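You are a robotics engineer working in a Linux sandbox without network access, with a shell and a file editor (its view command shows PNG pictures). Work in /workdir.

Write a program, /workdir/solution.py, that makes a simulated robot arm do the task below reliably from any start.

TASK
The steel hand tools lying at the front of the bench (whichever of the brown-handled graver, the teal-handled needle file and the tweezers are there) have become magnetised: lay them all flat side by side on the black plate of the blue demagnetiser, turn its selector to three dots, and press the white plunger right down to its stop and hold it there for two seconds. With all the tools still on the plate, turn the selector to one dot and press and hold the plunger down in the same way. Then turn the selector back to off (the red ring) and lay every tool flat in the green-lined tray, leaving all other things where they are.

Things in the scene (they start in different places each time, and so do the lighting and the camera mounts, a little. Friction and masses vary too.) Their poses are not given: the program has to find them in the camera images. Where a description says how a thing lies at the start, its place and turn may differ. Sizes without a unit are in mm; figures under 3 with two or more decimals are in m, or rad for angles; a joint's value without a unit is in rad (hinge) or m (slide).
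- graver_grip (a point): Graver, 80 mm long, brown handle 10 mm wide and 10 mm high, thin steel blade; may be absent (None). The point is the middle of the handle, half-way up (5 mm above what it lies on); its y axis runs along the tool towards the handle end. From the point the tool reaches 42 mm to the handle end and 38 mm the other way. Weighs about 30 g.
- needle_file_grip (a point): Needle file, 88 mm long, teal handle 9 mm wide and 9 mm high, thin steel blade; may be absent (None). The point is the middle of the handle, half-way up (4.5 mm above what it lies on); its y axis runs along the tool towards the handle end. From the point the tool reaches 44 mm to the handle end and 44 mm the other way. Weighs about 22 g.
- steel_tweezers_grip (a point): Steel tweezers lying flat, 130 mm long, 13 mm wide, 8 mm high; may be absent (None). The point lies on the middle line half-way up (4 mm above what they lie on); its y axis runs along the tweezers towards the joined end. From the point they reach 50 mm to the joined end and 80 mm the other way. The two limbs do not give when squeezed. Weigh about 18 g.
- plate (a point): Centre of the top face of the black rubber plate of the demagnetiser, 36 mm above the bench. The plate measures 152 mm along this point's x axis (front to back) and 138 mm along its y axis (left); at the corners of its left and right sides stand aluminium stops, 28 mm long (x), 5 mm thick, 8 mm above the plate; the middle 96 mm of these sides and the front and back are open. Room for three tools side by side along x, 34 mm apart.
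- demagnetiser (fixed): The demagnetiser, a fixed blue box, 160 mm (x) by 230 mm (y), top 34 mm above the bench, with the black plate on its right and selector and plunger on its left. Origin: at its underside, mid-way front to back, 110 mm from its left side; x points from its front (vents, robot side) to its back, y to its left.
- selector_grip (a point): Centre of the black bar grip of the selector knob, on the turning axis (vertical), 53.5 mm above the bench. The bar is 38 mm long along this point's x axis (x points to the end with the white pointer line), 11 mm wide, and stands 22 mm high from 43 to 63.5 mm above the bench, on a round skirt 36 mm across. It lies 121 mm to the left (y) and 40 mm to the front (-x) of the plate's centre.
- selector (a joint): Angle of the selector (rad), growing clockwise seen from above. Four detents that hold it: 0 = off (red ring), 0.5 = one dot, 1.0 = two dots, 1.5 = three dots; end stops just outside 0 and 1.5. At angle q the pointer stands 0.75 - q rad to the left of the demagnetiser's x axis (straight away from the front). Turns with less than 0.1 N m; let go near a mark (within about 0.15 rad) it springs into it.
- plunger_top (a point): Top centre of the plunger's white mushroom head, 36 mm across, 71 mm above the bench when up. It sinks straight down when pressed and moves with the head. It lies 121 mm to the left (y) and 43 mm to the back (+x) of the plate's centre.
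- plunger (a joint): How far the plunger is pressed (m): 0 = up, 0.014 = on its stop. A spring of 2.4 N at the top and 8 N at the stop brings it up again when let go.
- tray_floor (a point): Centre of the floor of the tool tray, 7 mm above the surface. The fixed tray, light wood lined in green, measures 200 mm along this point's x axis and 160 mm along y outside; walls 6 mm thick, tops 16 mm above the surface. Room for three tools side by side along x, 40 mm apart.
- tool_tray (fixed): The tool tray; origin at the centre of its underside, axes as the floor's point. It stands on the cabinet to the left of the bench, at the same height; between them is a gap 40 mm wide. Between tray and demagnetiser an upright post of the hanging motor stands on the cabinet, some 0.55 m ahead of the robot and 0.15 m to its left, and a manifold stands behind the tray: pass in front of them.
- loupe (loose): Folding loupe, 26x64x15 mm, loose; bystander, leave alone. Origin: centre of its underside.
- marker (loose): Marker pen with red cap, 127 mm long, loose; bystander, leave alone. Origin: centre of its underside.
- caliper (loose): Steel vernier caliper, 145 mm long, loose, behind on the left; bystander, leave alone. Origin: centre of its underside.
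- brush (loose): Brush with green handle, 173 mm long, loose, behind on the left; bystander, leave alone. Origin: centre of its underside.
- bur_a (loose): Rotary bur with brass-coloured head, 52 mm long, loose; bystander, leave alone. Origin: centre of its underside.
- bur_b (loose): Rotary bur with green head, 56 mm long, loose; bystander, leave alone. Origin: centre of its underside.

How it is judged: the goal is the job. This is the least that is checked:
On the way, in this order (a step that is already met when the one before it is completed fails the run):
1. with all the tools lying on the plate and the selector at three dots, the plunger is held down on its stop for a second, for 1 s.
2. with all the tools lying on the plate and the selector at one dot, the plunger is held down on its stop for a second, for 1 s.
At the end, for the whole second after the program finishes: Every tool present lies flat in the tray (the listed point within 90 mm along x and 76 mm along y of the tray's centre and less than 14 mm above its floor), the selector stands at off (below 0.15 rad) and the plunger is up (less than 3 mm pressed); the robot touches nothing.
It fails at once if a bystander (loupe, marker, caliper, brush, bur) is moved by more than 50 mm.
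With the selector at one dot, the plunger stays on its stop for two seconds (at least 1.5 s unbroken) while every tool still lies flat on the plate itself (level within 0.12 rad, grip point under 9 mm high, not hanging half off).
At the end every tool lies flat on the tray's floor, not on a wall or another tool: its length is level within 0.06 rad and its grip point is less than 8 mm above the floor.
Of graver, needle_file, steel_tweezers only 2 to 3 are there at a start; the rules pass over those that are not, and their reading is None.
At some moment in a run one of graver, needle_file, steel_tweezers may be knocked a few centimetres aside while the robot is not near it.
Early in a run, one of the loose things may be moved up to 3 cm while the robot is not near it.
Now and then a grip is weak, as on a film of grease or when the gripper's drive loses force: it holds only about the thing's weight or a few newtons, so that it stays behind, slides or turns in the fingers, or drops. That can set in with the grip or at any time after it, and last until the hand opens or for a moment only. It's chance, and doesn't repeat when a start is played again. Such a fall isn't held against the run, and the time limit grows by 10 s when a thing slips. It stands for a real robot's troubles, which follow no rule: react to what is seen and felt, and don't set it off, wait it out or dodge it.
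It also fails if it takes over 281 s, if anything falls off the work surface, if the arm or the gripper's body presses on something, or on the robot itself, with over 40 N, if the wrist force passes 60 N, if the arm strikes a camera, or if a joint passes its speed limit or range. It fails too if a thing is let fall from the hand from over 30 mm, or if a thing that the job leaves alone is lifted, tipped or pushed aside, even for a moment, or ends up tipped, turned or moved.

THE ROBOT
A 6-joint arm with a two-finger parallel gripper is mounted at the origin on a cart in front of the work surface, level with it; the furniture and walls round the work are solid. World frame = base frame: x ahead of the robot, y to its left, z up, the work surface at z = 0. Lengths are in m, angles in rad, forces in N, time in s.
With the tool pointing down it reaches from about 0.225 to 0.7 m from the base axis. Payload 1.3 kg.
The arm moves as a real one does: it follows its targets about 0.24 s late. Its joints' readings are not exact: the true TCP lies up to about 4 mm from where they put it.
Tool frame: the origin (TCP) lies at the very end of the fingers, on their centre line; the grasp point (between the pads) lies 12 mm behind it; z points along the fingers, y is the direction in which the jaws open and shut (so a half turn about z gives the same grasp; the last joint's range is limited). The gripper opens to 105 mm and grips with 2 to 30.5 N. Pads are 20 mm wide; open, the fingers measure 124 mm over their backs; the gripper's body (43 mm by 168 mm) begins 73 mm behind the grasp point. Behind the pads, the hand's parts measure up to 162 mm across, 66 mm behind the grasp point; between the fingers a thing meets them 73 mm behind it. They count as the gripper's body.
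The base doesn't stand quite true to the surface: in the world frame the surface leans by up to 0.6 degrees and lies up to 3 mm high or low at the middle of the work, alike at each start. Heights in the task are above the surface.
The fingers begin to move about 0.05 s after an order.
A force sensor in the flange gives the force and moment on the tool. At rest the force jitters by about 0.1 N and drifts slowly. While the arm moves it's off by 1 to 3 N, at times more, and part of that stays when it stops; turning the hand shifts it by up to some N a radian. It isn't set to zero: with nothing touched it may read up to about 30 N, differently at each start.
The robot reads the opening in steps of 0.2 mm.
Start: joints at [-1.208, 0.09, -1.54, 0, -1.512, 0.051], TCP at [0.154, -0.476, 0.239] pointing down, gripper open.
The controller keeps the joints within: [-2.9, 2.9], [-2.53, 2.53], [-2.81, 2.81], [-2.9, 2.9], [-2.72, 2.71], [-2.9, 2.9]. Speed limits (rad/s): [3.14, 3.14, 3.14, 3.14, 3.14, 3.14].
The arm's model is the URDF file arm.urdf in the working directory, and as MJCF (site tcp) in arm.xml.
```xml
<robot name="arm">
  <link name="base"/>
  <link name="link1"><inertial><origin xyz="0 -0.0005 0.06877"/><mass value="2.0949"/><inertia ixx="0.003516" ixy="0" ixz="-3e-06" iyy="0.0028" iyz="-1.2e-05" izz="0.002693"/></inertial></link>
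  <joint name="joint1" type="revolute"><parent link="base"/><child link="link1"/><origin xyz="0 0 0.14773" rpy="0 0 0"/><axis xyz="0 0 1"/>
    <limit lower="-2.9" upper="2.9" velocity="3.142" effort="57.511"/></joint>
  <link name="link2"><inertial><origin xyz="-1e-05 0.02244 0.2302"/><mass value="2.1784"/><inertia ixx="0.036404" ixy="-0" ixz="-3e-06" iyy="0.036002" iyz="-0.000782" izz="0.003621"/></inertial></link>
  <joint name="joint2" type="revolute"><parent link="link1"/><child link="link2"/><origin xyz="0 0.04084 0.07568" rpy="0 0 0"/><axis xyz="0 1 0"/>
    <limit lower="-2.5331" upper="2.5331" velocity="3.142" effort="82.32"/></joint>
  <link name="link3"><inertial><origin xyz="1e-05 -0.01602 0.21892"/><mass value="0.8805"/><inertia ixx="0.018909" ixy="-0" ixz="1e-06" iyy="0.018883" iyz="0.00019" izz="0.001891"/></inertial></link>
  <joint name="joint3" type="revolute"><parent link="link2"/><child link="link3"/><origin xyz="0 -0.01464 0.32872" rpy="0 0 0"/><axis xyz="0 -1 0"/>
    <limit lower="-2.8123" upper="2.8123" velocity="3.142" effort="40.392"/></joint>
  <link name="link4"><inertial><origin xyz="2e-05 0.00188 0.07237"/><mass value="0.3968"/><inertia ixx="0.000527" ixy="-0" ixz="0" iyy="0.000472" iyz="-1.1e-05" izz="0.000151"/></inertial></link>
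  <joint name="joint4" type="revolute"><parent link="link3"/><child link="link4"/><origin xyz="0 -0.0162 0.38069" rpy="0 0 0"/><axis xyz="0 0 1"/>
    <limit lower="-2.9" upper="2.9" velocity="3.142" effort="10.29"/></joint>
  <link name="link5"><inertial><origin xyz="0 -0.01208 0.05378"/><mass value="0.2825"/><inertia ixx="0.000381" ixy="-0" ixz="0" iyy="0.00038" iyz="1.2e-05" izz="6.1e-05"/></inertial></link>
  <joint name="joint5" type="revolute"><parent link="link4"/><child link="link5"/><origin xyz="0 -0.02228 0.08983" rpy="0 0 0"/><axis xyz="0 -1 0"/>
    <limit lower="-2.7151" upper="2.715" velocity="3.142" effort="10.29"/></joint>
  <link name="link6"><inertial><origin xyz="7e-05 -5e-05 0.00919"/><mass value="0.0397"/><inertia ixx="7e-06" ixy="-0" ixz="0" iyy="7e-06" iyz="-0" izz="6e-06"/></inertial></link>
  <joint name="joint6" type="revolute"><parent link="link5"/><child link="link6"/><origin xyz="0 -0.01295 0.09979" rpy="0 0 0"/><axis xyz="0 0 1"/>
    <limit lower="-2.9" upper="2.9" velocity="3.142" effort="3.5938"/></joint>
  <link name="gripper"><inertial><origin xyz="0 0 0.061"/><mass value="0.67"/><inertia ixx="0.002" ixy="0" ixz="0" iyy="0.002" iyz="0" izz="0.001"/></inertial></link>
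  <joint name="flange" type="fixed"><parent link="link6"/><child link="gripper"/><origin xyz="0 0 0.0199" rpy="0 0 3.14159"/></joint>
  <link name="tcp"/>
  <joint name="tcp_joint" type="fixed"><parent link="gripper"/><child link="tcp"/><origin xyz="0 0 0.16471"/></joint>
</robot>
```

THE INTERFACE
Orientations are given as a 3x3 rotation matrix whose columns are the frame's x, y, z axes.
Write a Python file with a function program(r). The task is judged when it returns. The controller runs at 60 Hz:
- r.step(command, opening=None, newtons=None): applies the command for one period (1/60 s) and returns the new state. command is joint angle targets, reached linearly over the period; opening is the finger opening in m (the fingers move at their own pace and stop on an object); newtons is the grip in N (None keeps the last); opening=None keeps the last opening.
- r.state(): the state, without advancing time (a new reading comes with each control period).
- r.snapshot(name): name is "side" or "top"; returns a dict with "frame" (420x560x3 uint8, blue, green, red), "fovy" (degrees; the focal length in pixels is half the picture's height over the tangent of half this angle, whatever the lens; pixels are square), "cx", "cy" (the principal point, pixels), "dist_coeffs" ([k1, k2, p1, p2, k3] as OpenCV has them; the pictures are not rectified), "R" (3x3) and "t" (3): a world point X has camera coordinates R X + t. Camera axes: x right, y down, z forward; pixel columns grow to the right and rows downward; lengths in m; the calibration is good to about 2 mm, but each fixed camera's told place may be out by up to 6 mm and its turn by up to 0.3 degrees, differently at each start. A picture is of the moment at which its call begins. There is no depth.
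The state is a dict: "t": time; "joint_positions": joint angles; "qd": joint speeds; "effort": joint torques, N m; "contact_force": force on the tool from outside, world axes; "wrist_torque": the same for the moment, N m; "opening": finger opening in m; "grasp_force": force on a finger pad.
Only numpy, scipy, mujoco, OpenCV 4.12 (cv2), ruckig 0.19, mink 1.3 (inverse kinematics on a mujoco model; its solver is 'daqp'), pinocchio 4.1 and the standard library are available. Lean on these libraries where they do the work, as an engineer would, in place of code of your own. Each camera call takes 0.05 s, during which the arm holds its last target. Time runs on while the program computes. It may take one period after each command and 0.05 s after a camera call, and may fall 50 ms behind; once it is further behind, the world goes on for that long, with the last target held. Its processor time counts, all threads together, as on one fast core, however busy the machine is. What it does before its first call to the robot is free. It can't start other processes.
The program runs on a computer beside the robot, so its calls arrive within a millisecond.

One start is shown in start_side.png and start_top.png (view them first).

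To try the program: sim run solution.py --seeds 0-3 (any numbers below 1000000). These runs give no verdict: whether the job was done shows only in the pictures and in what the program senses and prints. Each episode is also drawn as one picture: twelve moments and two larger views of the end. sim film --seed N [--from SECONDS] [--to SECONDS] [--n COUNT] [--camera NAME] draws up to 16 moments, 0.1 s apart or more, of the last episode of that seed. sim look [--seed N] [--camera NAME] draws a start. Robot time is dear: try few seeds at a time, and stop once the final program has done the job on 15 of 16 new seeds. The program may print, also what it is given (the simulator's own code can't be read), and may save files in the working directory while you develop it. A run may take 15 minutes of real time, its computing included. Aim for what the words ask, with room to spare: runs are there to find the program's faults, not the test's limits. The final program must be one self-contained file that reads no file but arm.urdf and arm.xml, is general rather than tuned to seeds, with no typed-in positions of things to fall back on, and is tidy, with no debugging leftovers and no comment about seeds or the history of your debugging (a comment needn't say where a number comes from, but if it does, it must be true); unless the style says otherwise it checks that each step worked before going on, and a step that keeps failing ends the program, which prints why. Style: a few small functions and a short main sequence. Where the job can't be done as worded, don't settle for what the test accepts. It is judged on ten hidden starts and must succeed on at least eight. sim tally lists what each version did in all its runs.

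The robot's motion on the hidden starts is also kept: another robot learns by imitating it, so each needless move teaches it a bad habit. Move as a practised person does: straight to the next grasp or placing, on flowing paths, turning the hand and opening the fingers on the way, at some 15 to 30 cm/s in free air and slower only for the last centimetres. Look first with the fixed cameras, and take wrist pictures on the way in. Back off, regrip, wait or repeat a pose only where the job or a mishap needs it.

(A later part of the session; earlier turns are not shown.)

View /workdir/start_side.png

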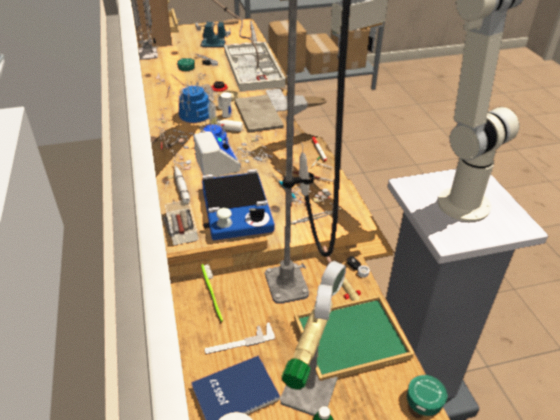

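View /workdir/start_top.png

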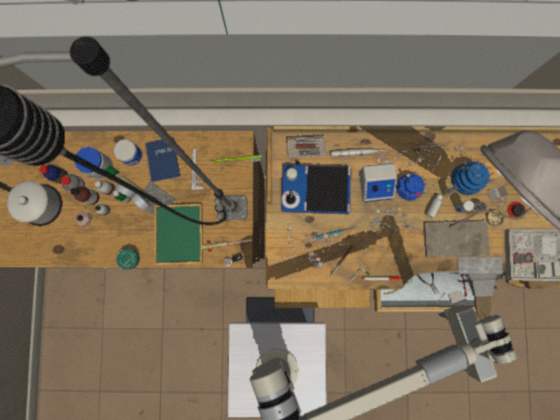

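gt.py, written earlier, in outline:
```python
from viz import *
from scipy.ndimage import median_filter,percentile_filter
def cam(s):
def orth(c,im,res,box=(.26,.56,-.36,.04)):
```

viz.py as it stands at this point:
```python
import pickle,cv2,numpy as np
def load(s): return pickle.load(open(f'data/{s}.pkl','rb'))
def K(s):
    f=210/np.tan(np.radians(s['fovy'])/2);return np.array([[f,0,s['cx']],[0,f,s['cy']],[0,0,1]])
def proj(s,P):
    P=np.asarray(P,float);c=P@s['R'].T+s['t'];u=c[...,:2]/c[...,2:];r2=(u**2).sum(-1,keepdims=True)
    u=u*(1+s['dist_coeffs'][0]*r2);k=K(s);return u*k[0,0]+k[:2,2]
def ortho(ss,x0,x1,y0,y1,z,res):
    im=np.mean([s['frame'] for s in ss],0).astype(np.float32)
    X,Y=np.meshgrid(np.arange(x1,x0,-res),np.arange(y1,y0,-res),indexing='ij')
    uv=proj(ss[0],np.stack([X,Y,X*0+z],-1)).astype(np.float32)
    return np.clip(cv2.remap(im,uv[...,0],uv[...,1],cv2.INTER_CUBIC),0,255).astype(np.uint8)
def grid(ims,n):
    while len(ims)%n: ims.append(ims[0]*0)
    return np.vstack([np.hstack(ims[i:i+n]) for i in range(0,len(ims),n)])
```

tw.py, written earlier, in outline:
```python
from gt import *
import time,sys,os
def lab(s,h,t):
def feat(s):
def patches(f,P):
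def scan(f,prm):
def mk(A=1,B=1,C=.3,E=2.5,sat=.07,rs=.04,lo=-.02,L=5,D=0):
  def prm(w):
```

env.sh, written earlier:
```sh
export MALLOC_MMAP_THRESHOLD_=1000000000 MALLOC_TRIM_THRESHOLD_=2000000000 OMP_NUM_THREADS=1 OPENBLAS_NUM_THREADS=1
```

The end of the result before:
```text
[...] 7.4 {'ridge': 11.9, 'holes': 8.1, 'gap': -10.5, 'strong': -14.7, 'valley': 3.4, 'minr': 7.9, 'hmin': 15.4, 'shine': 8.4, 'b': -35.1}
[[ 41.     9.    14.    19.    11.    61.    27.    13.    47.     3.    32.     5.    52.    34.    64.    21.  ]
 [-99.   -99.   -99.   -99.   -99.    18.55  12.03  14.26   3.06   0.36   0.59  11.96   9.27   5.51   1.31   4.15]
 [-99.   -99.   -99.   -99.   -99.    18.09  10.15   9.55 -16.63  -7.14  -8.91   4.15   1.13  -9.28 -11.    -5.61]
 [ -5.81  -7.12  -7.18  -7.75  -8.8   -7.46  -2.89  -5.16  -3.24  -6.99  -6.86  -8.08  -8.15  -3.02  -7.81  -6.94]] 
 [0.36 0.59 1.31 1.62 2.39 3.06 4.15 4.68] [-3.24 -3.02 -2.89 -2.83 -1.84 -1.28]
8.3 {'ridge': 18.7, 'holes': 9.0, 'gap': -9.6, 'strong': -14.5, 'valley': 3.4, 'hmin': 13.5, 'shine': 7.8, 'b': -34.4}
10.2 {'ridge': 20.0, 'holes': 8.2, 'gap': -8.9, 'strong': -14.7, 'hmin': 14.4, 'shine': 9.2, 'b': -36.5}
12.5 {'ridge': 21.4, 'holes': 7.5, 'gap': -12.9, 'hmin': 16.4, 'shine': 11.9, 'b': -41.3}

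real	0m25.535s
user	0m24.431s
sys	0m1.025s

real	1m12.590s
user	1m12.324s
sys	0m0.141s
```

```bash
cd /workdir; . ./env.sh; python3 - <<'E'
from gt import *
ramp=lambda x,a,b:np.clip((x-a)/(b-a),0,1)
d=load(0);T=cam(0);S=d['side'][0]
def ray(s,uv):
    u=cv2.undistortPoints(np.array([[uv]],float),K(s),s['dist_coeffs'])[0,0];v=s['R'].T@np.r_[u,1];return -s['R'].T@s['t'],v/np.linalg.norm(v)
for n,a,b in[('box back-left top',(1287,240),(146,150)),('box mid-left top',(1298,312),(186,218)),('plunger',(928,267),(267,460))]:
    uv=proj(d['top'][0],[.85-a[1]*.0007,.6-a[0]*.0007,0]);(o1,d1),(o2,d2)=ray(T,uv),ray(S,(b[0]/4+149.6,b[1]/4+109.6))
    t=np.linalg.lstsq(np.c_[d1,-d2],o2-o1,rcond=None)[0];print(n,o1+t[0]*d1,o2+t[1]*d2)
A=[];B=[]
for s in range(24):A.append(ortho([cam(s)],.52,.62,-.095,.005,.0635,.0004))
for s in (0,4,6,8,15,35,49,53,65,70,71,37):
    c=cam(s);b,g,r=cv2.split(c['frame']+5);h=(r+b-2*g)/r
    dark=g/cv2.morphologyEx(g,cv2.MORPH_CLOSE,np.ones((7,7)))
    br=ramp(h,.03,.14)*ramp(r/g,1.15,1.35)*(cv2.dilate(r/g,np.ones((5,5)))<2.4)*ramp(dark,.9,.7)
    B.append(np.hstack([orth(c,c['frame'],.0012),np.dstack([orth(c,br,.0012)*255]*3)]).clip(0,255).astype(np.uint8))
cv2.imwrite('pics/a.png',grid(A,8));cv2.imwrite('pics/b.png',grid(B,3))
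E
```

View /workdir/pics/a.png

View /workdir/pics/b.png

```text
box back-left top [ 0.64530817 -0.2715376   0.13495892] [ 0.67113668 -0.27814704  0.14275743]
box mid-left top [ 0.61588711 -0.29564998  0.05837523] [ 0.64865331 -0.30431102  0.06717661]
plunger [ 0.64608257 -0.04764808  0.05823545] [ 0.64088188 -0.04597288  0.05696747]
```

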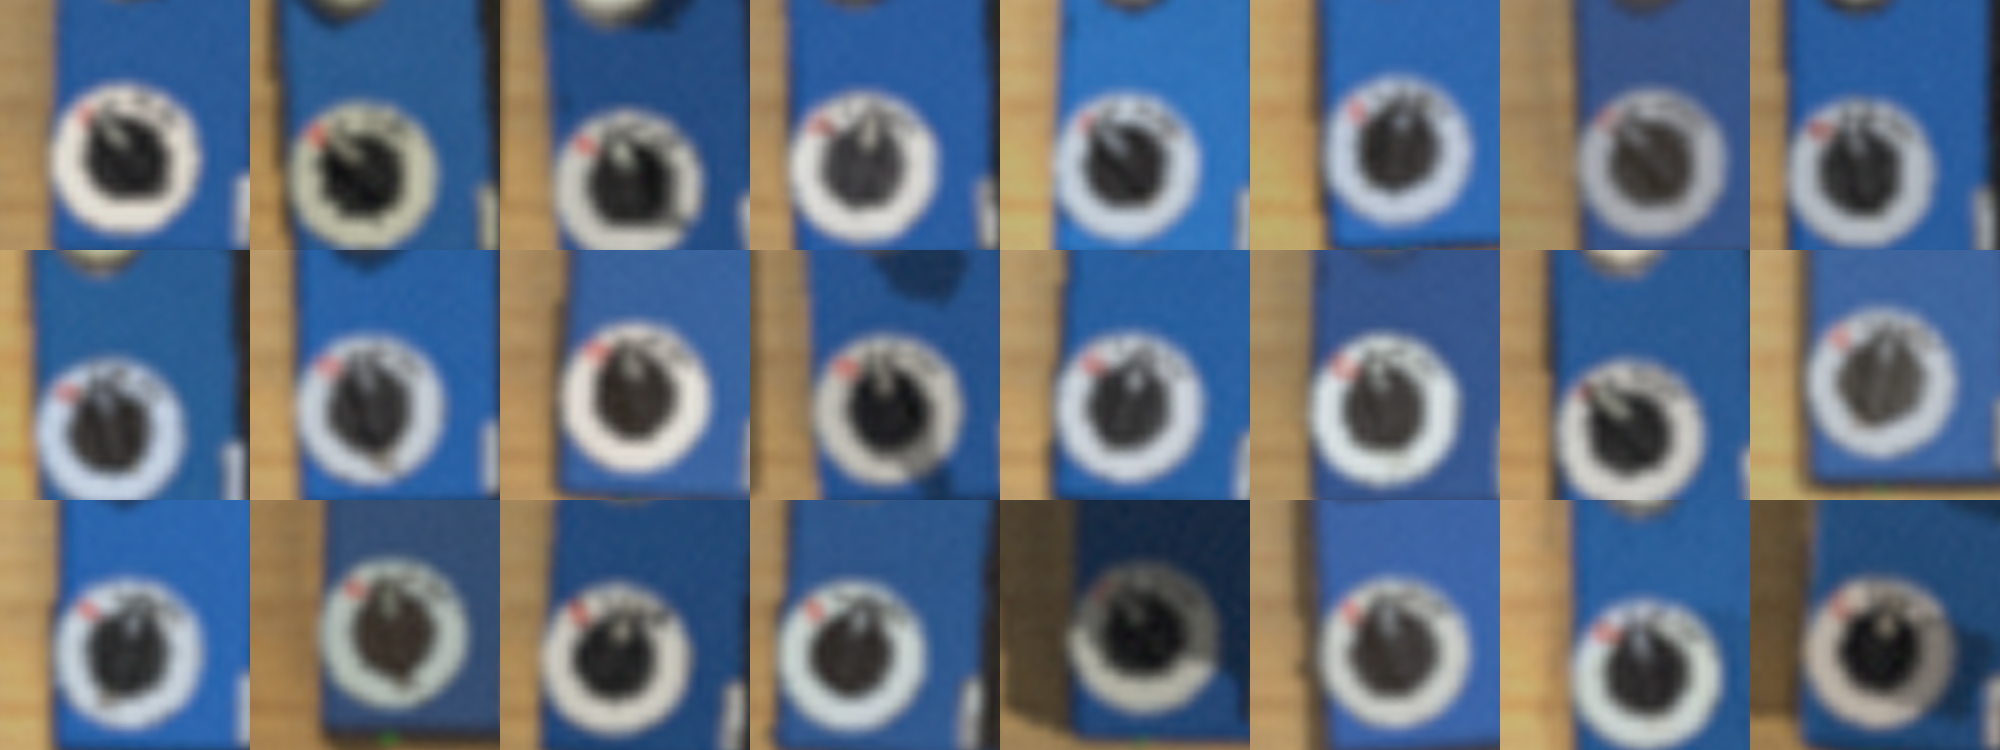

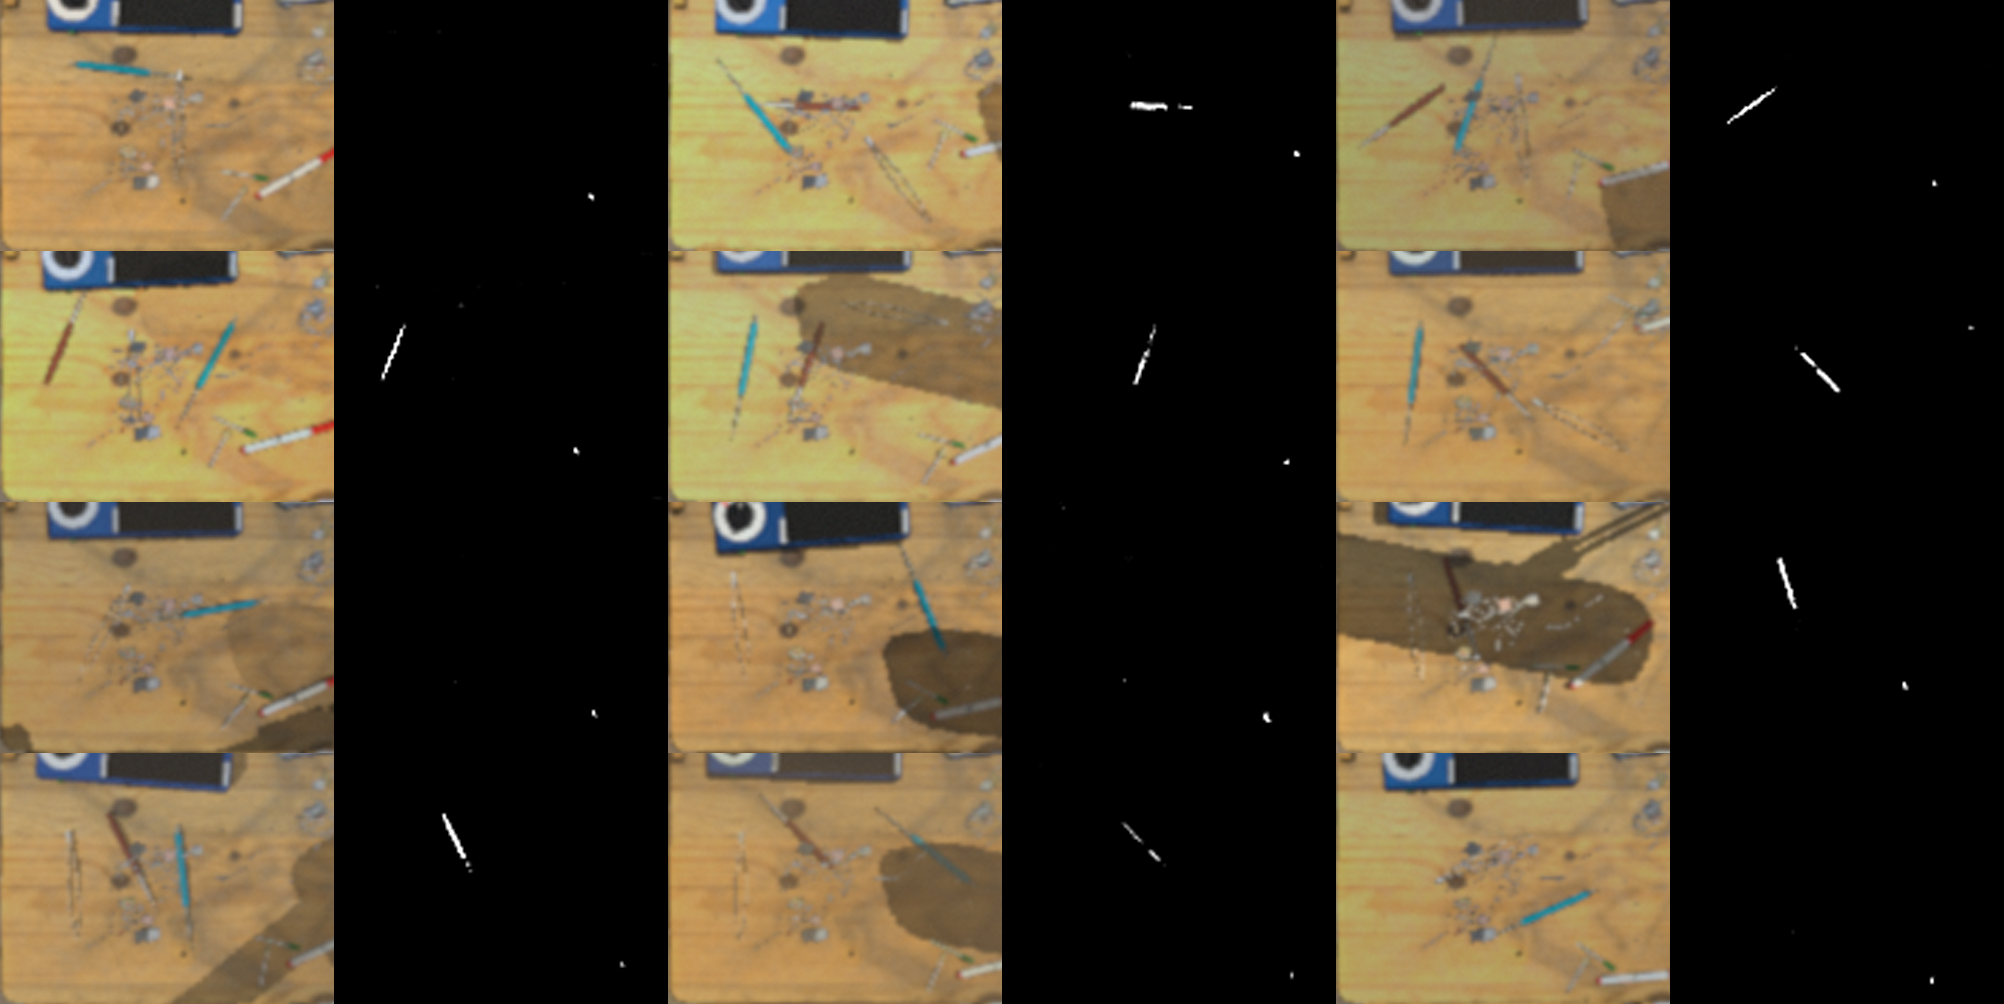

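```bash
cd /workdir; . ./env.sh; cat > solution.py <<'E'
"""Demagnetise the steel hand tools and put them away in the tray.

Things are found with the top camera, on a plan view of the work; heights are felt.
A flat pose is (x, y, angle); a pose of the hand, which points down, is (x, y, z, yaw).
"""
from collections import deque
from dataclasses import dataclass
from functools import cached_property, partial
from itertools import product

import cv2
import mink
import mujoco
import numpy as np
import ruckig
from scipy.interpolate import BSpline
from scipy.spatial.distance import cdist

cv2.setNumThreads(0)

# Motion
DT = 1 / 60
LEAD = 0.12                     # s by which targets run ahead, to offset part of the lag
SPEED, ACCEL, JERK = 0.28, 0.8, 6.0
CREEP = 0.018                   # speed when feeling for a surface
TURN_RADIUS = 0.125             # metres of path that a radian of yaw counts for
CRUISE = 0.105                  # height of the fingertips between places
WRIST_RANGE = 2.75
PAST_POST = ((0.38, 0.03), (0.38, 0.25))    # the way in front of the post and its cable
VIEW_X = 0.26                   # drawn back to here, the arm hides none of the work
TOOL_GRIP, KNOB_GRIP = 20.0, 14.0
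TRIES = 5

# The demagnetiser, in the frame of its plate
SELECTOR, PLUNGER = (-0.040, 0.121), (0.043, 0.121)
SELECTOR_TOP, PLUNGER_TOP, PLUNGER_TRAVEL = 0.0635, 0.071, 0.014
DETENTS = OFF, ONE_DOT, TWO_DOTS, THREE_DOTS = 0.0, 0.5, 1.0, 1.5
HOLD = 2.2

# The plan view: rows run along x, columns along y
CELL = 0.0015
CORNER = np.array([0.26, -0.44])
GRID = CORNER + CELL * np.moveaxis(np.mgrid[:314, :620], 0, -1).astype(np.float32)
CART_FRONT, CART_HALF_WIDTH = 0.150, 0.159


class Mishap(Exception):
    """A step did not work."""


class ToolMoved(Mishap):
    """A tool is no longer where it was."""


# ---------------------------------------------------------------- geometry

def ramp(x, zero, one):
    return np.clip((x - zero) / (one - zero), 0, 1)


def to_world(pose, points):
    """Points given in the frame of a flat pose, or of each of many, in the world."""
    points = np.asarray(points, np.float32)
    pose = np.asarray(pose, np.float32)
    x, y, angle = pose.T.reshape(3, *pose.shape[:-1], *[1] * (points.ndim - 1))
    c, s, u, v = np.cos(angle), np.sin(angle), points[..., 0], points[..., 1]
    return np.stack([x + c * u - s * v, y + s * u + c * v], -1)


def to_local(pose, points):
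    return to_world((0, 0, -pose[2]), np.asarray(points) - pose[:2])


def lattice(along, across):
    """Points for every pair of coordinates, indexed [along, across]."""
    return np.stack(np.meshgrid(along, across, indexing="ij"), -1)


def climb(score, poses, turn=0.015):
    """Hill-climb from each flat pose; return the best pose reached and its score."""
    steps = np.array(list(product((0, -1, 1), repeat=3))) * (0.001, 0.001, turn)
    poses = np.atleast_2d(poses)
    for size in (2, 2, 1, 1, 0.5, 0.25):
        trials = poses[:, None] + size * steps
        scores = score(trials.reshape(-1, 3)).reshape(len(poses), -1)
        poses = trials[np.arange(len(poses)), scores.argmax(1)]
    return poses[scores.max(1).argmax()], scores.max()


def best(score, poses, count):
    """The highest-scoring poses, best first."""
    scores = [score(poses[i:i + 500]) for i in range(0, len(poses), 500)]
    return poses[np.argsort(-np.concatenate(scores))[:count]]


@dataclass(eq=False)
class Tool:
    """Lengths run from the grip point; the pose's angle points to the handle end."""
    name: str
    colour: str                 # the map of a View in which it shows
    butt: float                 # the handle end
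    neck: float                 # the other end of the part that can be gripped
    tip: float                  # the end of the blade
    pose: np.ndarray = None

    def line(self, start, end):
        return to_world(self.pose, lattice(np.linspace(start, end, 30), 0)[:, 0])

    def body(self):
        return self.line(self.butt, self.neck)

    def whole(self):
        return self.line(self.butt, self.tip)


@dataclass(eq=False)
class Surface:
    """The plate or the tray's floor, on which tools are laid along x."""
    name: str
    pose: np.ndarray
    half: tuple
    height: float
    middle: tuple               # where the row of tools is centred
    pitch: float                # distance between neighbouring tools

    def contains(self, points, margin=0.0):
        return (abs(to_local(self.pose, points)) < np.add(self.half, margin)).all(-1)


def on_demagnetiser(plate, points):
    return (abs(to_local(plate.pose, points) - (0, 0.037)) < (0.080, 0.115)).all(-1)


# ---------------------------------------------------------------- camera and fixtures

def side(start, end, z):
    """Outline samples (x, y, z, normal x, normal y) along a straight edge."""
    along = np.subtract(end, start) / np.linalg.norm(np.subtract(end, start))
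    return np.c_[np.linspace(start, end, 30), np.tile([z, -along[1], along[0]], (30, 1))]


def circle(centre, radius, z):
    angles = np.linspace(0, 2 * np.pi, 24, endpoint=False)
    normals = np.c_[np.cos(angles), np.sin(angles)]
    return np.c_[centre + radius * normals, np.full(24, z), normals]


class Camera:
    """The top camera, its told place corrected on the edges of the robot's own cart."""

    def __init__(self, r):
        self.r = r
        self.lens = r.snapshot("top")
        self.shift = np.zeros(2)
        self.first = self.picture(6)
        x, y = CART_FRONT, CART_HALF_WIDTH
        cart = [side((x, -y), (x, y), 0), side((x, y), (-x, y), 0), side((x, -y), (-x, -y), 0)]
        score = partial(self.contrast, np.vstack(cart))
        span = np.arange(-0.018, 0.019, 0.002)
        shifts = np.array(list(product(span, span, [0])))
        self.shift = climb(score, best(score, shifts, 1), turn=0)[0][:2]

    def picture(self, frames):
        return sum(self.r.snapshot("top")["frame"].astype(np.float32) for _ in range(frames)) / frames

    def pixels(self, xy, z):
        """Where world points show in the picture (the lens has radial distortion only)."""
        lens = self.lens
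        rot = np.asarray(lens["R"])
        p = (xy + self.shift) @ rot[:, :2].T + np.multiply.outer(z, rot[:, 2]) + lens["t"]
        ray = p[..., :2] / p[..., 2:]
        k1, k2, _, _, k3 = lens["dist_coeffs"]
        ray *= np.polyval([k3, k2, k1, 1], (ray ** 2).sum(-1, keepdims=True))
        focal = len(lens["frame"]) / 2 / np.tan(np.radians(lens["fovy"]) / 2)
        return np.float32(focal * ray + (lens["cx"], lens["cy"]))

    def colours(self, picture, xy, z):
        return cv2.remap(picture, self.pixels(xy, z), None, cv2.INTER_CUBIC,
                         borderMode=cv2.BORDER_REPLICATE)

    def contrast(self, outline, poses):
        """Mean change of colour across an outline in the first picture, for each pose."""
        xy, z, step = outline[:, :2], outline[:, 2], 0.002 * outline[:, 3:]
        a, b = (self.colours(self.first, to_world(poses, xy + s), z) for s in (step, -step))
        return np.linalg.norm(a - b, axis=-1).mean(1)


def find_rectangle(name, mask, size):
    """Rough flat pose of the patch in a plan mask that has the given size along x and y."""
    mask = cv2.morphologyEx(np.uint8(mask), cv2.MORPH_OPEN, np.ones((15, 15)))
    for contour in cv2.findContours(mask, cv2.RETR_LIST, cv2.CHAIN_APPROX_SIMPLE)[0]:
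        centre, _, degrees = cv2.minAreaRect(contour)
        pose = np.r_[CORNER + CELL * np.flip(centre), np.radians((45 - degrees) % 90 - 45)]
        extent = np.ptp(to_local(pose, CORNER + CELL * contour[:, 0, ::-1]), axis=0)
        if abs(extent - size).max() < 0.02:
            return pose
    raise Mishap(f"cannot find the {name}")


def find_plate(camera):
    blue, _, red = cv2.split(camera.colours(camera.first, GRID, 0.034))
    not_wood = cv2.morphologyEx(np.uint8(blue > 0.75 * red), cv2.MORPH_CLOSE, np.ones((5, 5)))
    box = find_rectangle("demagnetiser", not_wood, (0.165, 0.230))
    outline = np.vstack([side((-0.045, 0.069), (0.045, 0.069), 0.036),
                         side((0.080, -0.060), (0.080, 0.060), 0.034),
                         side((-0.080, -0.070), (-0.080, 0.140), 0.0),
                         circle(PLUNGER, 0.018, PLUNGER_TOP - 0.004),
                         circle(SELECTOR, 0.030, 0.035)])
    pose, _ = climb(partial(camera.contrast, outline), np.r_[to_world(box, (0.002, -0.037)), box[2]])
    return Surface("plate", pose, (0.076, 0.064), 0.036, (0.002, 0.0), 0.038)


def find_tray(camera):
    blue, green, red = cv2.split(camera.colours(camera.first, GRID, 0.007))
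    lining = np.uint8((green > 1.15 * red) & (green > blue))
    lining = cv2.morphologyEx(lining, cv2.MORPH_CLOSE, np.ones((15, 15)))   # under the cable
    x, y = 0.094, 0.074
    pose = find_rectangle("tray", lining, (2 * x, 2 * y))
    corners = [(x, y), (-x, y), (-x, -y), (x, -y)]
    outline = np.vstack([side(corners[i - 1], corners[i], 0.012) for i in range(4)])
    pose, _ = climb(partial(camera.contrast, outline), pose)
    return Surface("tray", pose, (x - 0.004, y - 0.004), 0.007, (-0.006, 0.005), 0.036)


def read_selector(camera, picture, plate):
    """The detent at which the white pointer line stands."""
    axis = to_world(plate.pose, SELECTOR)
    poses = [(*axis, plate.pose[2] + 0.75 - q) for q in DETENTS]
    line = lattice(np.linspace(0.007, 0.014, 8), 0)[:, 0]
    colours = camera.colours(picture, to_world(poses, line), SELECTOR_TOP)
    return DETENTS[colours.mean((1, 2)).argmax()]


# ---------------------------------------------------------------- finding the tools

def cells(points):
    """World points as (column, row) of the plan view."""
    return np.float32((points - np.float32(CORNER))[..., ::-1] / CELL)


def sample(plan, poses, points):
    """Values of a plan map at points given in the frame of each pose."""
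    at = cells(to_world(poses, points))
    return cv2.remap(plan, at.reshape(len(at), -1, 2), None, cv2.INTER_LINEAR).reshape(at.shape[:-1])


def draw(plan, line, width, value):
    start, end = np.rint(cells(line[[0, -1]])).astype(int).tolist()
    cv2.line(plan, start, end, value, round(width / CELL))


def limbs(outward):
    """Points along the tweezers' two limbs, moved outward; indexed [along, limb, outward]."""
    along = np.arange(-78, 30, 3.0)
    spread = np.interp(along, (-80, -70, -54, -30, 0, 18, 34), (0.5, 2.5, 5, 5.8, 5, 3.5, 1.5))
    across = (spread[:, None, None] + outward) * np.array([[1], [-1]])
    return np.stack(np.broadcast_arrays(along[:, None, None], across), -1) / 1000


LIMBS = limbs(np.array([0, 4.5, -4.5]))
JOINED_END = lattice((0.037, 0.0415, 0.046), (0, -0.007, 0.007))


class View:
    """A picture turned into plan maps of how much each spot looks like each tool."""

    def __init__(self, scene, picture, hidden):
        self.scene = scene
        self.picture = np.maximum(picture[scene.window] - scene.haze, 5)
        self.hidden = self.plan(hidden[scene.window])

    def plan(self, image):
        return cv2.remap(np.float32(image), *self.scene.plan_pixels, cv2.INTER_CUBIC)

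    @cached_property
    def teal(self):
        b, g, r = cv2.split(self.picture + 5)
        return self.plan(ramp(r / g, 0.9, 0.6) * ramp(b / g, 0.85, 0.95) * ramp(b / g, 1.45, 1.3))

    @cached_property
    def brown(self):
        b, g, r = cv2.split(self.picture + 5)
        not_red = cv2.dilate(r / g, np.ones((5, 5))) < 2.5
        darker = ramp(g / cv2.morphologyEx(g, cv2.MORPH_CLOSE, np.ones((7, 7))), 0.9, 0.7)
        return self.plan(ramp((r + b - 2 * g) / r, 0.03, 0.14) * ramp(r / g, 1.15, 1.35)
                         * not_red * np.maximum(darker, self.scene.rubber))

    @cached_property
    def sharp(self):
        return cv2.split(np.maximum(2 * self.picture - cv2.GaussianBlur(self.picture, (0, 0), 0.8), 5))

    @cached_property
    def steel(self):
        """How much greyer a spot is than the wood or lining round it, or paler than rubber."""
        b, g, r = self.sharp
        grey = np.minimum(b, r) / np.where(self.scene.rubber, 255, g)
        ground = cv2.morphologyEx(cv2.blur(grey, (3, 3)), cv2.MORPH_OPEN, np.ones((7, 7)))
        return self.plan(grey - cv2.blur(ground, (3, 3)))

    @cached_property
    def shine(self):
        b, g, _ = self.sharp
        return self.plan(b / cv2.medianBlur(np.uint8(np.minimum(g, 255)), 9))

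    def handle_score(self, plan, tool, poses):
        """Above zero where a bar of the handle's colour and size lies."""
        bar = lattice(np.linspace(tool.neck, tool.butt, 23), (-0.01, -0.002, 0, 0.002, 0.01))
        beyond = lattice(np.r_[tool.neck - np.array([3, 6]) / 1e3, tool.butt + np.array([3, 6]) / 1e3], 0)
        bar, beyond = sample(plan, poses, bar), sample(plan, poses, beyond)
        return (bar[..., 1:4].mean((1, 2)) - bar[..., ::4].min(2).mean(1)
                - 0.1 * beyond.mean((1, 2)) - 0.25)

    def tweezers_cues(self, plan, poses):
        stretches = sample(plan, poses, LIMBS).reshape(len(poses), 9, 4, 2, 3).mean(2)
        limb, outside, inside = np.moveaxis(stretches, -1, 0)
        ridge = np.clip((limb - (outside + inside) / 2) / 0.05, -0.6, 1)
        end = sample(plan, poses, JOINED_END)
        shine = sample(self.shine, poses, JOINED_END).mean(1)
        return np.c_[
            ridge.mean((1, 2)),                                             # thin lines,
            ridge.min(2).mean(1),                                           # in a pair,
            np.sort(ramp(limb, 0, 0.07).reshape(len(poses), -1))[:, :5].mean(1),    # unbroken,
            1 - ramp(limb, 0.15, 0.3).mean((1, 2)),                         # faint,
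            1 - ramp(inside[:, 2:6], 0, 0.1).mean((1, 2)),                  # with a gap between,
            ramp((end[..., 0] - end[..., 1:].mean(2)).min(1), 0, 0.2),      # joined in a narrow
            ramp(shine[:, 0] - shine[:, 1:].max(1), 0, 0.3)]                # and bright end

    def tweezers_score(self, plan, poses):
        """Above zero where the marks look more like the tweezers than like swarf."""
        return self.tweezers_cues(plan, poses) @ (0.17, 0.10, 0.10, 0.18, 0.13, 0.20, 0.12) - 0.77

    def scorer(self, tool, plan):
        if tool.colour == "steel":
            return partial(self.tweezers_score, plan)
        return partial(self.handle_score, plan, tool)

    def search(self, tool, plan):
        """The pose at which a tool best fits a plan map, and the score of the fit."""
        tweezers = tool.colour == "steel"
        level, degrees = (0.17, 2.5) if tweezers else (0.4, 10)
        spots = GRID[::2, ::2][plan[::2, ::2] > level]
        if not len(spots):
            return None, -1.0
        angles = np.radians(np.arange(0, 360, degrees))
        poses = np.c_[np.repeat(spots, len(angles), 0), np.tile(angles, len(spots))]
        score = self.scorer(tool, plan)
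        if tweezers:                # each spot is tried as the joined end
            poses[:, :2] = to_world(poses, -JOINED_END[1, 0])
            poses = best(lambda p: ramp(sample(plan, p, LIMBS[1::3, :, 0]), 0, 0.06).mean((1, 2)),
                         poses, 8000)
        poses = best(score, poses, 300)
        distinct = np.unique(np.round(poses / (0.01, 0.01, 0.12)), axis=0, return_index=True)[1]
        pose, fit = climb(score, poses[np.sort(distinct)[:12]])
        return (pose if tweezers else self.blade_last(tool, pose)), fit

    def blade_last(self, tool, pose):
        """Of the two ways a handle can lie, the one with the blade at its neck."""
        poses = np.array([pose, (*to_world(pose, (tool.butt + tool.neck, 0)), pose[2] + np.pi)])
        blade = lattice(np.linspace(tool.neck - 0.006, tool.tip + 0.004, 18), (0, -0.006, 0.006))
        grey = sample(self.steel, poses, blade).reshape(2, 6, 3, 3).mean(2)
        ridge = np.clip(grey[..., 0] - grey[..., 1:].mean(2), -0.05, 0.1)
        return poses[(ridge + np.minimum(grey[..., 0], 0.1)).mean(1).argmax()]

    def hidden_along(self, tool):
        along = np.linspace(tool.neck - 0.008, tool.butt + 0.008, 20)
        return sample(self.hidden, [tool.pose], lattice(along, 0)).max() > 0.5

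    def shows_moved(self, tool):
        """Whether what can be seen of a tool's place shows that it no longer lies there."""
        plan = getattr(self, tool.colour)
        if not self.hidden_along(tool):
            pose, fit = climb(self.scorer(tool, plan), tool.pose)
            ends = to_world([pose, tool.pose], [(tool.butt, 0), (tool.neck, 0)])
            return fit < -0.12 or np.linalg.norm(ends[0] - ends[1], axis=1).max() > 0.006
        if tool.colour == "steel":
            points, level = LIMBS[..., 0, :], 0.04
        else:
            points, level = lattice(np.linspace(tool.neck, tool.butt, 20), 0), 0.08
        seen = sample(self.hidden, [tool.pose], points) < 0.5
        return seen.mean() > 0.4 and sample(plan, [tool.pose], points)[seen].mean() < level


class Scene:
    """Where the fixtures and the tools are, kept up to date from the top camera."""

    def __init__(self, r, arm):
        self.arm = arm
        self.camera = camera = Camera(r)
        self.plate, self.tray = find_plate(camera), find_tray(camera)
        self.selector = read_selector(camera, camera.first, self.plate)
        self.prepare_plan()
        self.view = View(self, camera.first, self.arm_shape())
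        self.tools = self.find_tools()
        self.clutter = {tool.colour: self.without(self.tools, getattr(self.view, tool.colour))
                        for tool in self.tools}

    def ground(self, points):
        """Height of what a tool at these points lies on."""
        return np.select([on_demagnetiser(self.plate, points), self.tray.contains(points, 0.004)],
                         [self.plate.height, self.tray.height])

    def prepare_plan(self):
        """Work out which pixels make up the plan view, and the haze that lifts their black."""
        camera = self.camera
        pixels = camera.pixels(GRID, self.ground(GRID) + 0.006)
        left, top, width, height = cv2.boundingRect(pixels.reshape(-1, 2))
        self.window = np.s_[top:top + height, left:left + width]
        self.plan_pixels = cv2.convertMaps(pixels - np.float32([left, top]), None, cv2.CV_16SC2)
        corners = to_world(self.plate.pose, np.array([(1, 1), (1, -1), (-1, -1), (-1, 1)]) * (0.08, 0.07))
        rubber = np.zeros(camera.first.shape[:2], np.uint8)
        cv2.fillConvexPoly(rubber, np.rint(camera.pixels(corners, self.plate.height)).astype(int), 1)
        self.rubber = rubber[self.window] > 0
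        self.haze = max(float(np.median(camera.first[rubber > 0])) - 38, 0)

    def arm_shape(self):
        """Mask of the picture's pixels that the arm covers."""
        mask = np.zeros(self.camera.first.shape[:2], np.uint8)
        for ends, radius in self.arm.capsules():
            rims = np.vstack([circle(end[:2], radius, end[2]) for end in ends])
            hull = cv2.convexHull(np.int32(np.rint(self.camera.pixels(rims[:, :2], rims[:, 2]))))
            cv2.fillConvexPoly(mask, hull, 1)
        return mask

    @staticmethod
    def without(tools, plan):
        """A plan map with these tools rubbed out."""
        plan = np.maximum(plan, 0)
        for tool in tools:
            draw(plan, tool.body(), 0.022 if tool.colour == "steel" else 0.016, 0)
        return plan

    def find_tools(self):
        """Search the bench in front of the demagnetiser for the tools that are there."""
        x, y = np.moveaxis(GRID - self.plate.pose[:2], -1, 0)
        front = (to_local(self.plate.pose, GRID)[..., 0] < -0.09) & (x > -0.34) & (y < 0.2)
        found = []
        for tool in (Tool("graver", "brown", 0.042, -0.038, -0.081),
                     Tool("needle file", "teal", 0.044, -0.044, -0.097),
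                     Tool("tweezers", "steel", 0.050, -0.080, -0.080)):
            plan = self.without(found, getattr(self.view, tool.colour) * front)
            tool.pose, fit = self.view.search(tool, plan)
            must_be_there = tool.colour == "steel" and len(found) < 2
            if fit > (-0.15 if must_be_there else 0):
                found.append(tool)
        if len(found) < 2:
            raise Mishap("cannot find two tools on the bench")
        return sorted(found, key=lambda tool: tool.pose[1])

    def look(self, frames):
        return View(self, self.camera.picture(frames), self.arm_shape())

    def check(self, tools, frames=1):
        """Make sure that these tools, as far as they can be seen, have not moved."""
        view = self.look(frames)
        for tool in tools:
            if view.shows_moved(tool):
                raise ToolMoved(f"the {tool.name} moved")

    def update(self, all_in_view):
        """Find anew the tools that have moved; return whether all are accounted for."""
        self.view = view = self.look(4)
        for tool in sorted(self.tools, key=lambda tool: tool.colour == "steel"):
            if view.shows_moved(tool) or (all_in_view and view.hidden_along(tool)):
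                others = [other for other in self.tools if tool.colour == "steel" and other is not tool]
                fresh = (getattr(view, tool.colour) - self.clutter[tool.colour]) * (view.hidden < 0.5)
                pose, fit = view.search(tool, self.without(others, fresh))
                if fit < (-0.1 if all_in_view else 0):
                    return False
                if not all_in_view and view.hidden_along(replace(tool, pose=pose)):
                    return False
                tool.pose = pose
        return True

    def gap(self, tool, points):
        """Distance from the points to the middle line of the nearest other tool."""
        return min(cdist(points, other.body()).min() for other in self.tools if other is not tool)

    def strays(self, surface):
        """The tools that do not lie properly on a surface."""
        return [tool for tool in self.tools
                if not (surface.contains(tool.body(), 0.003).all()
                        and surface.contains(tool.whole(), 0.018).all()
                        and self.gap(tool, tool.body()) > 0.005)]


# ---------------------------------------------------------------- the arm

class Arm:
    """Smooth moves of the downward-pointing hand, guarded by the wrist's force sensor."""

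    def __init__(self, r):
        model = mujoco.MjModel.from_xml_path("arm.xml")
        self.planned, self.measured = mink.Configuration(model), mink.Configuration(model)
        self.task = mink.FrameTask("tcp", "site", position_cost=1.0, orientation_cost=0.3)
        self.r = r
        self.state = r.state()
        self.command = self.state["joint_positions"]
        self.forces = deque([self.state["contact_force"]] * 20, maxlen=20)
        self.holding = None
        self.stop()

    @staticmethod
    def hand_pose(configuration):
        site = configuration.data.site("tcp")
        roughly = configuration.q[0] - configuration.q[5]
        yaw = np.unwrap([roughly, np.arctan2(site.xmat[3], site.xmat[0])])[1]
        return np.r_[site.xpos, yaw]

    def actual(self):
        self.measured.update(self.state["joint_positions"])
        return self.hand_pose(self.measured)

    def capsules(self):
        """The arm's rough shape: sets of points, each to be padded by a radius."""
        x, y, z, yaw = self.actual()
        shoulder, elbow, forearm, wrist = self.measured.data.xpos[2:6]
        ends = to_world((x, y, yaw), [(0, 0.07), (0, -0.07)])
        gripper = [(*end, z + height) for end in ends for height in (0.08, 0.165)]
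        return [((shoulder, elbow), 0.07), ((elbow, forearm, wrist), 0.04), ((wrist,), 0.055),
                ((wrist, (x, y, z)), 0.03), (gripper, 0.032)]

    def stop(self):
        """Come to rest at the last target sent."""
        self.planned.update(self.command)
        self.pose = self.hand_pose(self.planned)

    def step(self, pose, opening=None, newtons=None, lead=0.0):
        before = self.planned.q
        rotation = mink.SO3.from_rpy_radians(np.pi, 0, pose[3])
        self.task.set_target(mink.SE3.from_rotation_and_translation(rotation, pose[:3]))
        for _ in range(2):
            self.planned.integrate_inplace(mink.solve_ik(self.planned, [self.task], DT, "daqp", 1e-9), DT)
        self.pose = np.array(pose)
        self.command = self.planned.q + lead * (self.planned.q - before) / DT
        self.state = self.r.step(self.command, opening, newtons)
        self.forces.append(self.state["contact_force"])

    def wait(self, seconds, opening=None, newtons=None):
        for _ in range(round(seconds / DT)):
            self.step(self.pose, opening, newtons)

    def earlier_force(self):
        return np.mean(list(self.forces)[:10], axis=0)

    def follow(self, points, opening=None, end_speed=0.0, glance=None):
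        """Run along a spline with these control poses, taking a glance on the way in."""
        points = np.vstack([self.pose, points])
        degree = min(3, len(points) - 1)
        knots = np.r_[[0] * degree, np.linspace(0, 1, len(points) - degree + 1), [1] * degree]
        path = BSpline(knots, points, degree)(np.linspace(0, 1, 600))
        pieces = np.linalg.norm(np.diff(path, axis=0) * (1, 1, 1, TURN_RADIUS), axis=1)
        lengths = np.r_[0, np.cumsum(pieces)]
        for done in profile(lengths[-1], SPEED, end_speed):
            pose = np.array([np.interp(done, lengths, column) for column in path.T])
            self.step(pose, opening if done > 0.04 else None, lead=LEAD)
            if np.linalg.norm(self.forces[-1] - self.earlier_force()) > 15:
                self.step(self.actual())
                raise Mishap("the hand met something")
            if self.holding and self.state["opening"] < 0.004:
                name, self.holding = self.holding.name, None
                raise Mishap(f"the {name} slipped out of the fingers")
            if glance and lengths[-1] - done < 0.17:
                glance()
                glance = None

    def hop(self, goal, **options):
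        """Rise, cross over (in front of the post, if it is in the way) and come down on a pose."""
        start, goal = self.pose, np.array(goal)
        low, high = sorted((start[1], goal[1]))
        detour = [(x, y, CRUISE, goal[3]) for x, y in PAST_POST if low < y < high]
        up, down = ([(x, y, z + share * (CRUISE - z), yaw) for share in (0.55, 1) if z < CRUISE - 0.02]
                    for x, y, z, yaw in (start, goal))
        detour.sort(key=lambda point: abs(point[1] - start[1]))
        self.follow([*up, *detour, *down[::-1], goal], **options)

    def touch_down(self, lowest, back_off):
        """Sink until the hand, or what it holds, meets something, and ease off."""
        while self.forces[-1][2] - self.earlier_force()[2] < 2.5:
            if self.pose[2] < lowest:
                raise Mishap("felt no surface under the hand")
            self.step(self.pose - (0, 0, CREEP * DT, 0), lead=LEAD)
        self.step(np.r_[self.pose[:2], self.actual()[2] + back_off, self.pose[3]])
        self.wait(0.1)

    def land(self, xy, height, yaw, back_off, **options):
        self.hop((*xy, height + 0.007, yaw), end_speed=CREEP, **options)
        self.touch_down(height - 0.014, back_off)

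    def give_way(self, yaw, unloaded, **grip):
        """Take one step to a yaw, yielding to any firm push across the jaws."""
        across = np.array([-np.sin(yaw), np.cos(yaw)])
        push = (self.forces[-1] - unloaded)[:2] @ across
        speed = np.clip(0.001 * (push - np.clip(push, -3, 3)), -0.012, 0.012)
        self.step(np.r_[self.pose[:2] + speed * DT * across, self.pose[2], yaw], **grip)

    def release(self):
        self.holding = None
        self.wait(0.22, opening=0.025)

    def withdraw(self):
        """Draw the hand back so that the camera sees all of the work."""
        x, y, z, yaw = self.pose
        square = np.pi * np.round(yaw / np.pi)
        if abs(np.arctan2(y, VIEW_X) - square) > WRIST_RANGE:
            square = np.arctan2(y, VIEW_X) + np.sign(square) * (WRIST_RANGE - 0.1)
        rise = [(x, y, height, yaw) for height in (z + 0.03, CRUISE) if z < CRUISE - 0.03]
        self.follow([*rise, (VIEW_X, y, CRUISE, square)])
        self.wait(0.1)


def profile(length, speed, end_speed=0.0):
    """Distances covered at each period of a jerk-limited move from rest."""
    move, motion = ruckig.InputParameter(1), ruckig.Trajectory(1)
    move.target_position, move.target_velocity = [length], [end_speed]
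    move.max_velocity, move.max_acceleration, move.max_jerk = [speed], [ACCEL], [JERK]
    ruckig.Ruckig(1).calculate(move, motion)
    return [motion.at_time(t)[0][0] for t in np.arange(motion.duration, 0, -DT)[::-1]]


# ---------------------------------------------------------------- the job

def choose_grip(scene, tool):
    """How far along the tool from its grip point to take it, and how wide to open."""
    def merit(choice):
        shift, opening = choice
        across = np.outer((-1, 1), (opening / 2, opening / 2 + 0.01)).ravel()
        fingers = to_world(tool.pose, lattice(shift + np.array([-0.01, 0, 0.01]), across)).reshape(-1, 2)
        return min(scene.gap(tool, fingers) - 0.006, 0.007) - 0.1 * abs(shift) + 0.3 * opening

    return max(product((0, -0.01, 0.01, -0.02, 0.02), (0.030, 0.026, 0.022)), key=merit)


def choose_lane(scene, tool, surface):
    """Where across a surface to lay a tool: its own place in the row, if that is free."""
    def merit(lane):
        line = to_world(surface.pose, lattice(np.linspace(-0.07, 0.07, 30), lane)[:, 0])
        return min(scene.gap(tool, line), 0.03) - 0.05 * abs(lane - own)

    own = surface.middle[1] + surface.pitch * (scene.tools.index(tool) - (len(scene.tools) - 1) / 2)
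    return max([own, *np.linspace(-0.042, 0.042, 22)], key=merit)


def choose_yaws(arm, tool, surface):
    """Yaws at which to take and to lay a tool, and whether it then lies handle to the front.

    Handle to the front keeps the hand clear of the cable that hangs by the tray.
    """
    def reachable(pose):
        bearing = np.arctan2(pose[1], pose[0])
        return [yaw for yaw in pose[2] + np.pi * np.arange(-4, 5) if abs(bearing - yaw) < WRIST_RANGE]

    choices = [(take, lay, np.cos(tool.pose[2] + lay - take - surface.pose[2]) < 0)
               for take, lay in product(reachable(tool.pose), reachable(surface.pose))]
    return min(choices, key=lambda c: (not c[2], abs(c[0] - arm.pose[3]) + abs(c[1] - c[0])))


def transfer(arm, scene, tool, surface):
    shift, opening = choose_grip(scene, tool)
    take, lay, handle_front = choose_yaws(arm, tool, surface)
    arm.land(to_world(tool.pose, (shift, 0)), scene.ground(tool.pose[:2]), take, 0.001,
             opening=opening, glance=partial(scene.check, scene.tools))
    arm.wait(0.35, opening=0.0, newtons=TOOL_GRIP)
    if not 0.006 < arm.state["opening"] < 0.016:
        raise Mishap(f"did not get hold of the {tool.name}")
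    arm.holding = tool

    along = surface.middle[0] + (tool.butt + tool.tip) / 2 * (1 if handle_front else -1)
    spot = to_world(surface.pose, (along, choose_lane(scene, tool, surface)))
    laid = np.r_[spot, surface.pose[2] + np.pi * handle_front]
    arm.land(to_world(laid, (shift, 0)), surface.height, lay, 0.0003)
    tool.pose = laid
    if arm.state["opening"] < 0.004:
        arm.holding = None
        raise Mishap(f"the {tool.name} slipped out of the fingers")
    arm.release()


def lay_out(arm, scene, surface):
    """Bring every tool that is not yet there onto the plate or into the tray."""
    strays = scene.strays(surface)
    for tool in strays if surface is scene.plate else strays[::-1]:
        if tool in scene.strays(surface):
            transfer(arm, scene, tool, surface)


def turn_selector(arm, scene, setting):
    if scene.selector == setting:
        return
    start = scene.plate.pose[2] + 0.75 - scene.selector
    turn = scene.selector - setting
    arm.hop((*to_world(scene.plate.pose, SELECTOR), SELECTOR_TOP - 0.012, start),
            opening=0.032, glance=partial(scene.check, scene.tools))
    unloaded = arm.forces[-1]
    for _ in range(round(0.5 / DT)):
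        arm.give_way(start, unloaded, opening=0.0, newtons=KNOB_GRIP)
    scene.selector = None
    for done in profile(abs(turn) * TURN_RADIUS, 0.2):
        arm.give_way(start + np.sign(turn) * done / TURN_RADIUS, unloaded)
    for _ in range(round(0.25 / DT)):
        arm.give_way(start + turn, unloaded)
    # Jaws shut flat on the 11 mm bar show that it points the way the hand does.
    if not 0.009 < arm.state["opening"] < 0.0135 or abs(arm.actual()[3] - start - turn) > 0.1:
        raise Mishap("the selector did not follow the hand")
    arm.release()
    scene.selector = setting


def press_plunger(arm, scene):
    """Press until the push is well above the spring's 8 N, and keep it so."""
    stop = PLUNGER_TOP - PLUNGER_TRAVEL
    arm.hop((*to_world(scene.plate.pose, PLUNGER), PLUNGER_TOP + 0.005, arm.pose[3]),
            opening=0.0, end_speed=0.025)
    unloaded = np.mean(list(arm.forces)[-4:], axis=0)[2]
    deadline, held = arm.state["t"] + 3 * HOLD, 0.0
    while held < HOLD:
        push, height = arm.forces[-1][2] - unloaded, arm.actual()[2]
        if arm.state["t"] > deadline or height < stop - 0.009:
            raise Mishap("could not hold the plunger on its stop")
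        held = held + DT if push > 11 and height < stop + 0.007 else 0.0
        speed = np.interp(push, (4, 9, 11, 14, 19, 30), (0.025, 0.012, 0.002, 0, 0, -0.01))
        arm.step(arm.pose - (0, 0, speed * DT, 0))


def demagnetise(arm, scene, setting):
    lay_out(arm, scene, scene.plate)
    turn_selector(arm, scene, setting)
    press_plunger(arm, scene)
    if not scene.update(all_in_view=False) or scene.strays(scene.plate):
        raise Mishap("not every tool lay on the plate during the press")


def put_away(arm, scene):
    turn_selector(arm, scene, OFF)
    lay_out(arm, scene, scene.tray)
    survey(arm, scene)
    if scene.strays(scene.tray) or scene.selector != OFF:
        raise ToolMoved("not every tool lies in the tray with the selector off")


def survey(arm, scene):
    """Stand back and see where everything is."""
    arm.withdraw()
    scene.selector = read_selector(scene.camera, scene.camera.picture(2), scene.plate)
    if not scene.update(all_in_view=True):
        raise Mishap("a tool is nowhere to be seen")


def recover(arm, scene, mishap):
    """Free the hand and find out how things lie after a mishap."""
    arm.stop()
    if arm.holding:
        arm.touch_down(-0.014, 0.0003)
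    if 0.004 < arm.state["opening"] < 0.02:
        arm.release()
    if not (isinstance(mishap, ToolMoved) and scene.update(all_in_view=False)):
        survey(arm, scene)


def persist(step, arm, scene, *args):
    """Do a step, taking it up again after a mishap."""
    mishap = None
    for _ in range(TRIES):
        try:
            if mishap:
                recover(arm, scene, mishap)
            return step(arm, scene, *args)
        except Mishap as error:
            mishap = error
            print(f"{arm.state['t']:.1f} s: {mishap}")
    raise Mishap(f"{step.__name__} keeps failing: {mishap}")


def program(r):
    arm = Arm(r)
    try:
        scene = Scene(r, arm)
        print("Found:", ", ".join(tool.name for tool in scene.tools))
        persist(demagnetise, arm, scene, THREE_DOTS)
        persist(demagnetise, arm, scene, ONE_DOT)
        persist(put_away, arm, scene)
        print("Done: the tools are demagnetised and lie in the tray; the selector is off.")
    except Mishap as mishap:
        print("Stopped:", mishap)
E
sed -i 's/^from dataclasses import dataclass/from dataclasses import dataclass, replace/' solution.py
cat > off.py <<'E'
import sys,time,pickle,cv2,numpy as np,solution as S
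from viz import load,grid
np.set_printoptions(suppress=True,precision=3,linewidth=200)
class R:
    def __init__(s,n):s.d=load(n);s.i=0
    def state(s):return s.d['state']
    def snapshot(s,n):s.i+=1;return s.d[n][s.i%len(s.d[n])]
fits=[];_s=S.View.search
def search(self,tool,plan):
    p,f=_s(self,tool,plan);fits.append((f,p,plan));return p,f
S.View.search=search
def scene(n):
    fits.clear();r=R(n);return S.Scene(r,S.Arm(r))
def pic(sc,view=None):
    im=np.clip((view or sc.view).plan((view or sc.view).picture),0,255).astype(np.uint8)
    dot=lambda p,c,r=1:cv2.circle(im,tuple(np.rint(S.cells(p)*8).astype(int).tolist()),r*8,c,-1,16,3)
    for t in sc.tools:dot(S.to_world(t.pose,(t.butt+.008,0)),(0,0,255),2);dot(S.to_world(t.pose,(t.tip-.008,0)),(255,0,0),2)
    for su in(sc.plate,sc.tray):
        for a in(1,-1):
            for b in(1,-1):dot(S.to_world(su.pose,(a*su.half[0],b*su.half[1])),(255,0,255))
    return im
if __name__=='__main__':
    from tw import gt,off,absent
    ims=[];E=[]
    for n in range(int(sys.argv[1]),int(sys.argv[2])):
        t=time.process_time()
        try:sc=scene(n)
        except S.Mishap as e:print(n,e);continue
        t=time.process_time()-t;p=fits[2][1];F=np.array([f[0] for f in fits])
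        t1=time.process_time();mv=[sc.look(1).shows_moved(x) for x in sc.tools for _ in range(3)];t1=time.process_time()-t1
        e=np.r_[p[:2]-gt[n,:2],np.angle(np.exp(1j*(p[2]-gt[n,2])))] if n<72 else ''
        print(n,F,e,'ABS'*(n in absent),sc.selector,sc.plate.pose,sc.tray.pose,'%.0f %.2f %.3f'%(sc.haze,t,t1/len(mv)),'MOVED'*any(mv))
        if n<72:E.append(sc.camera.shift-off[n])
        im=pic(sc)[::-1,::-1][70:,290:600].copy();cv2.putText(im,f'{n} {sc.selector}',(5,235),0,.6,(255,255,255),2);ims.append(im)
    if E:print(np.mean(E,0)*1e3,np.std(E,0)*1e3,np.abs(E).max(0)*1e3)
    cv2.imwrite('pics/a.png',grid(ims[:36],6))
    if ims[36:]:cv2.imwrite('pics/b.png',grid(ims[36:72],6))
E
python3 off.py 0 72
```

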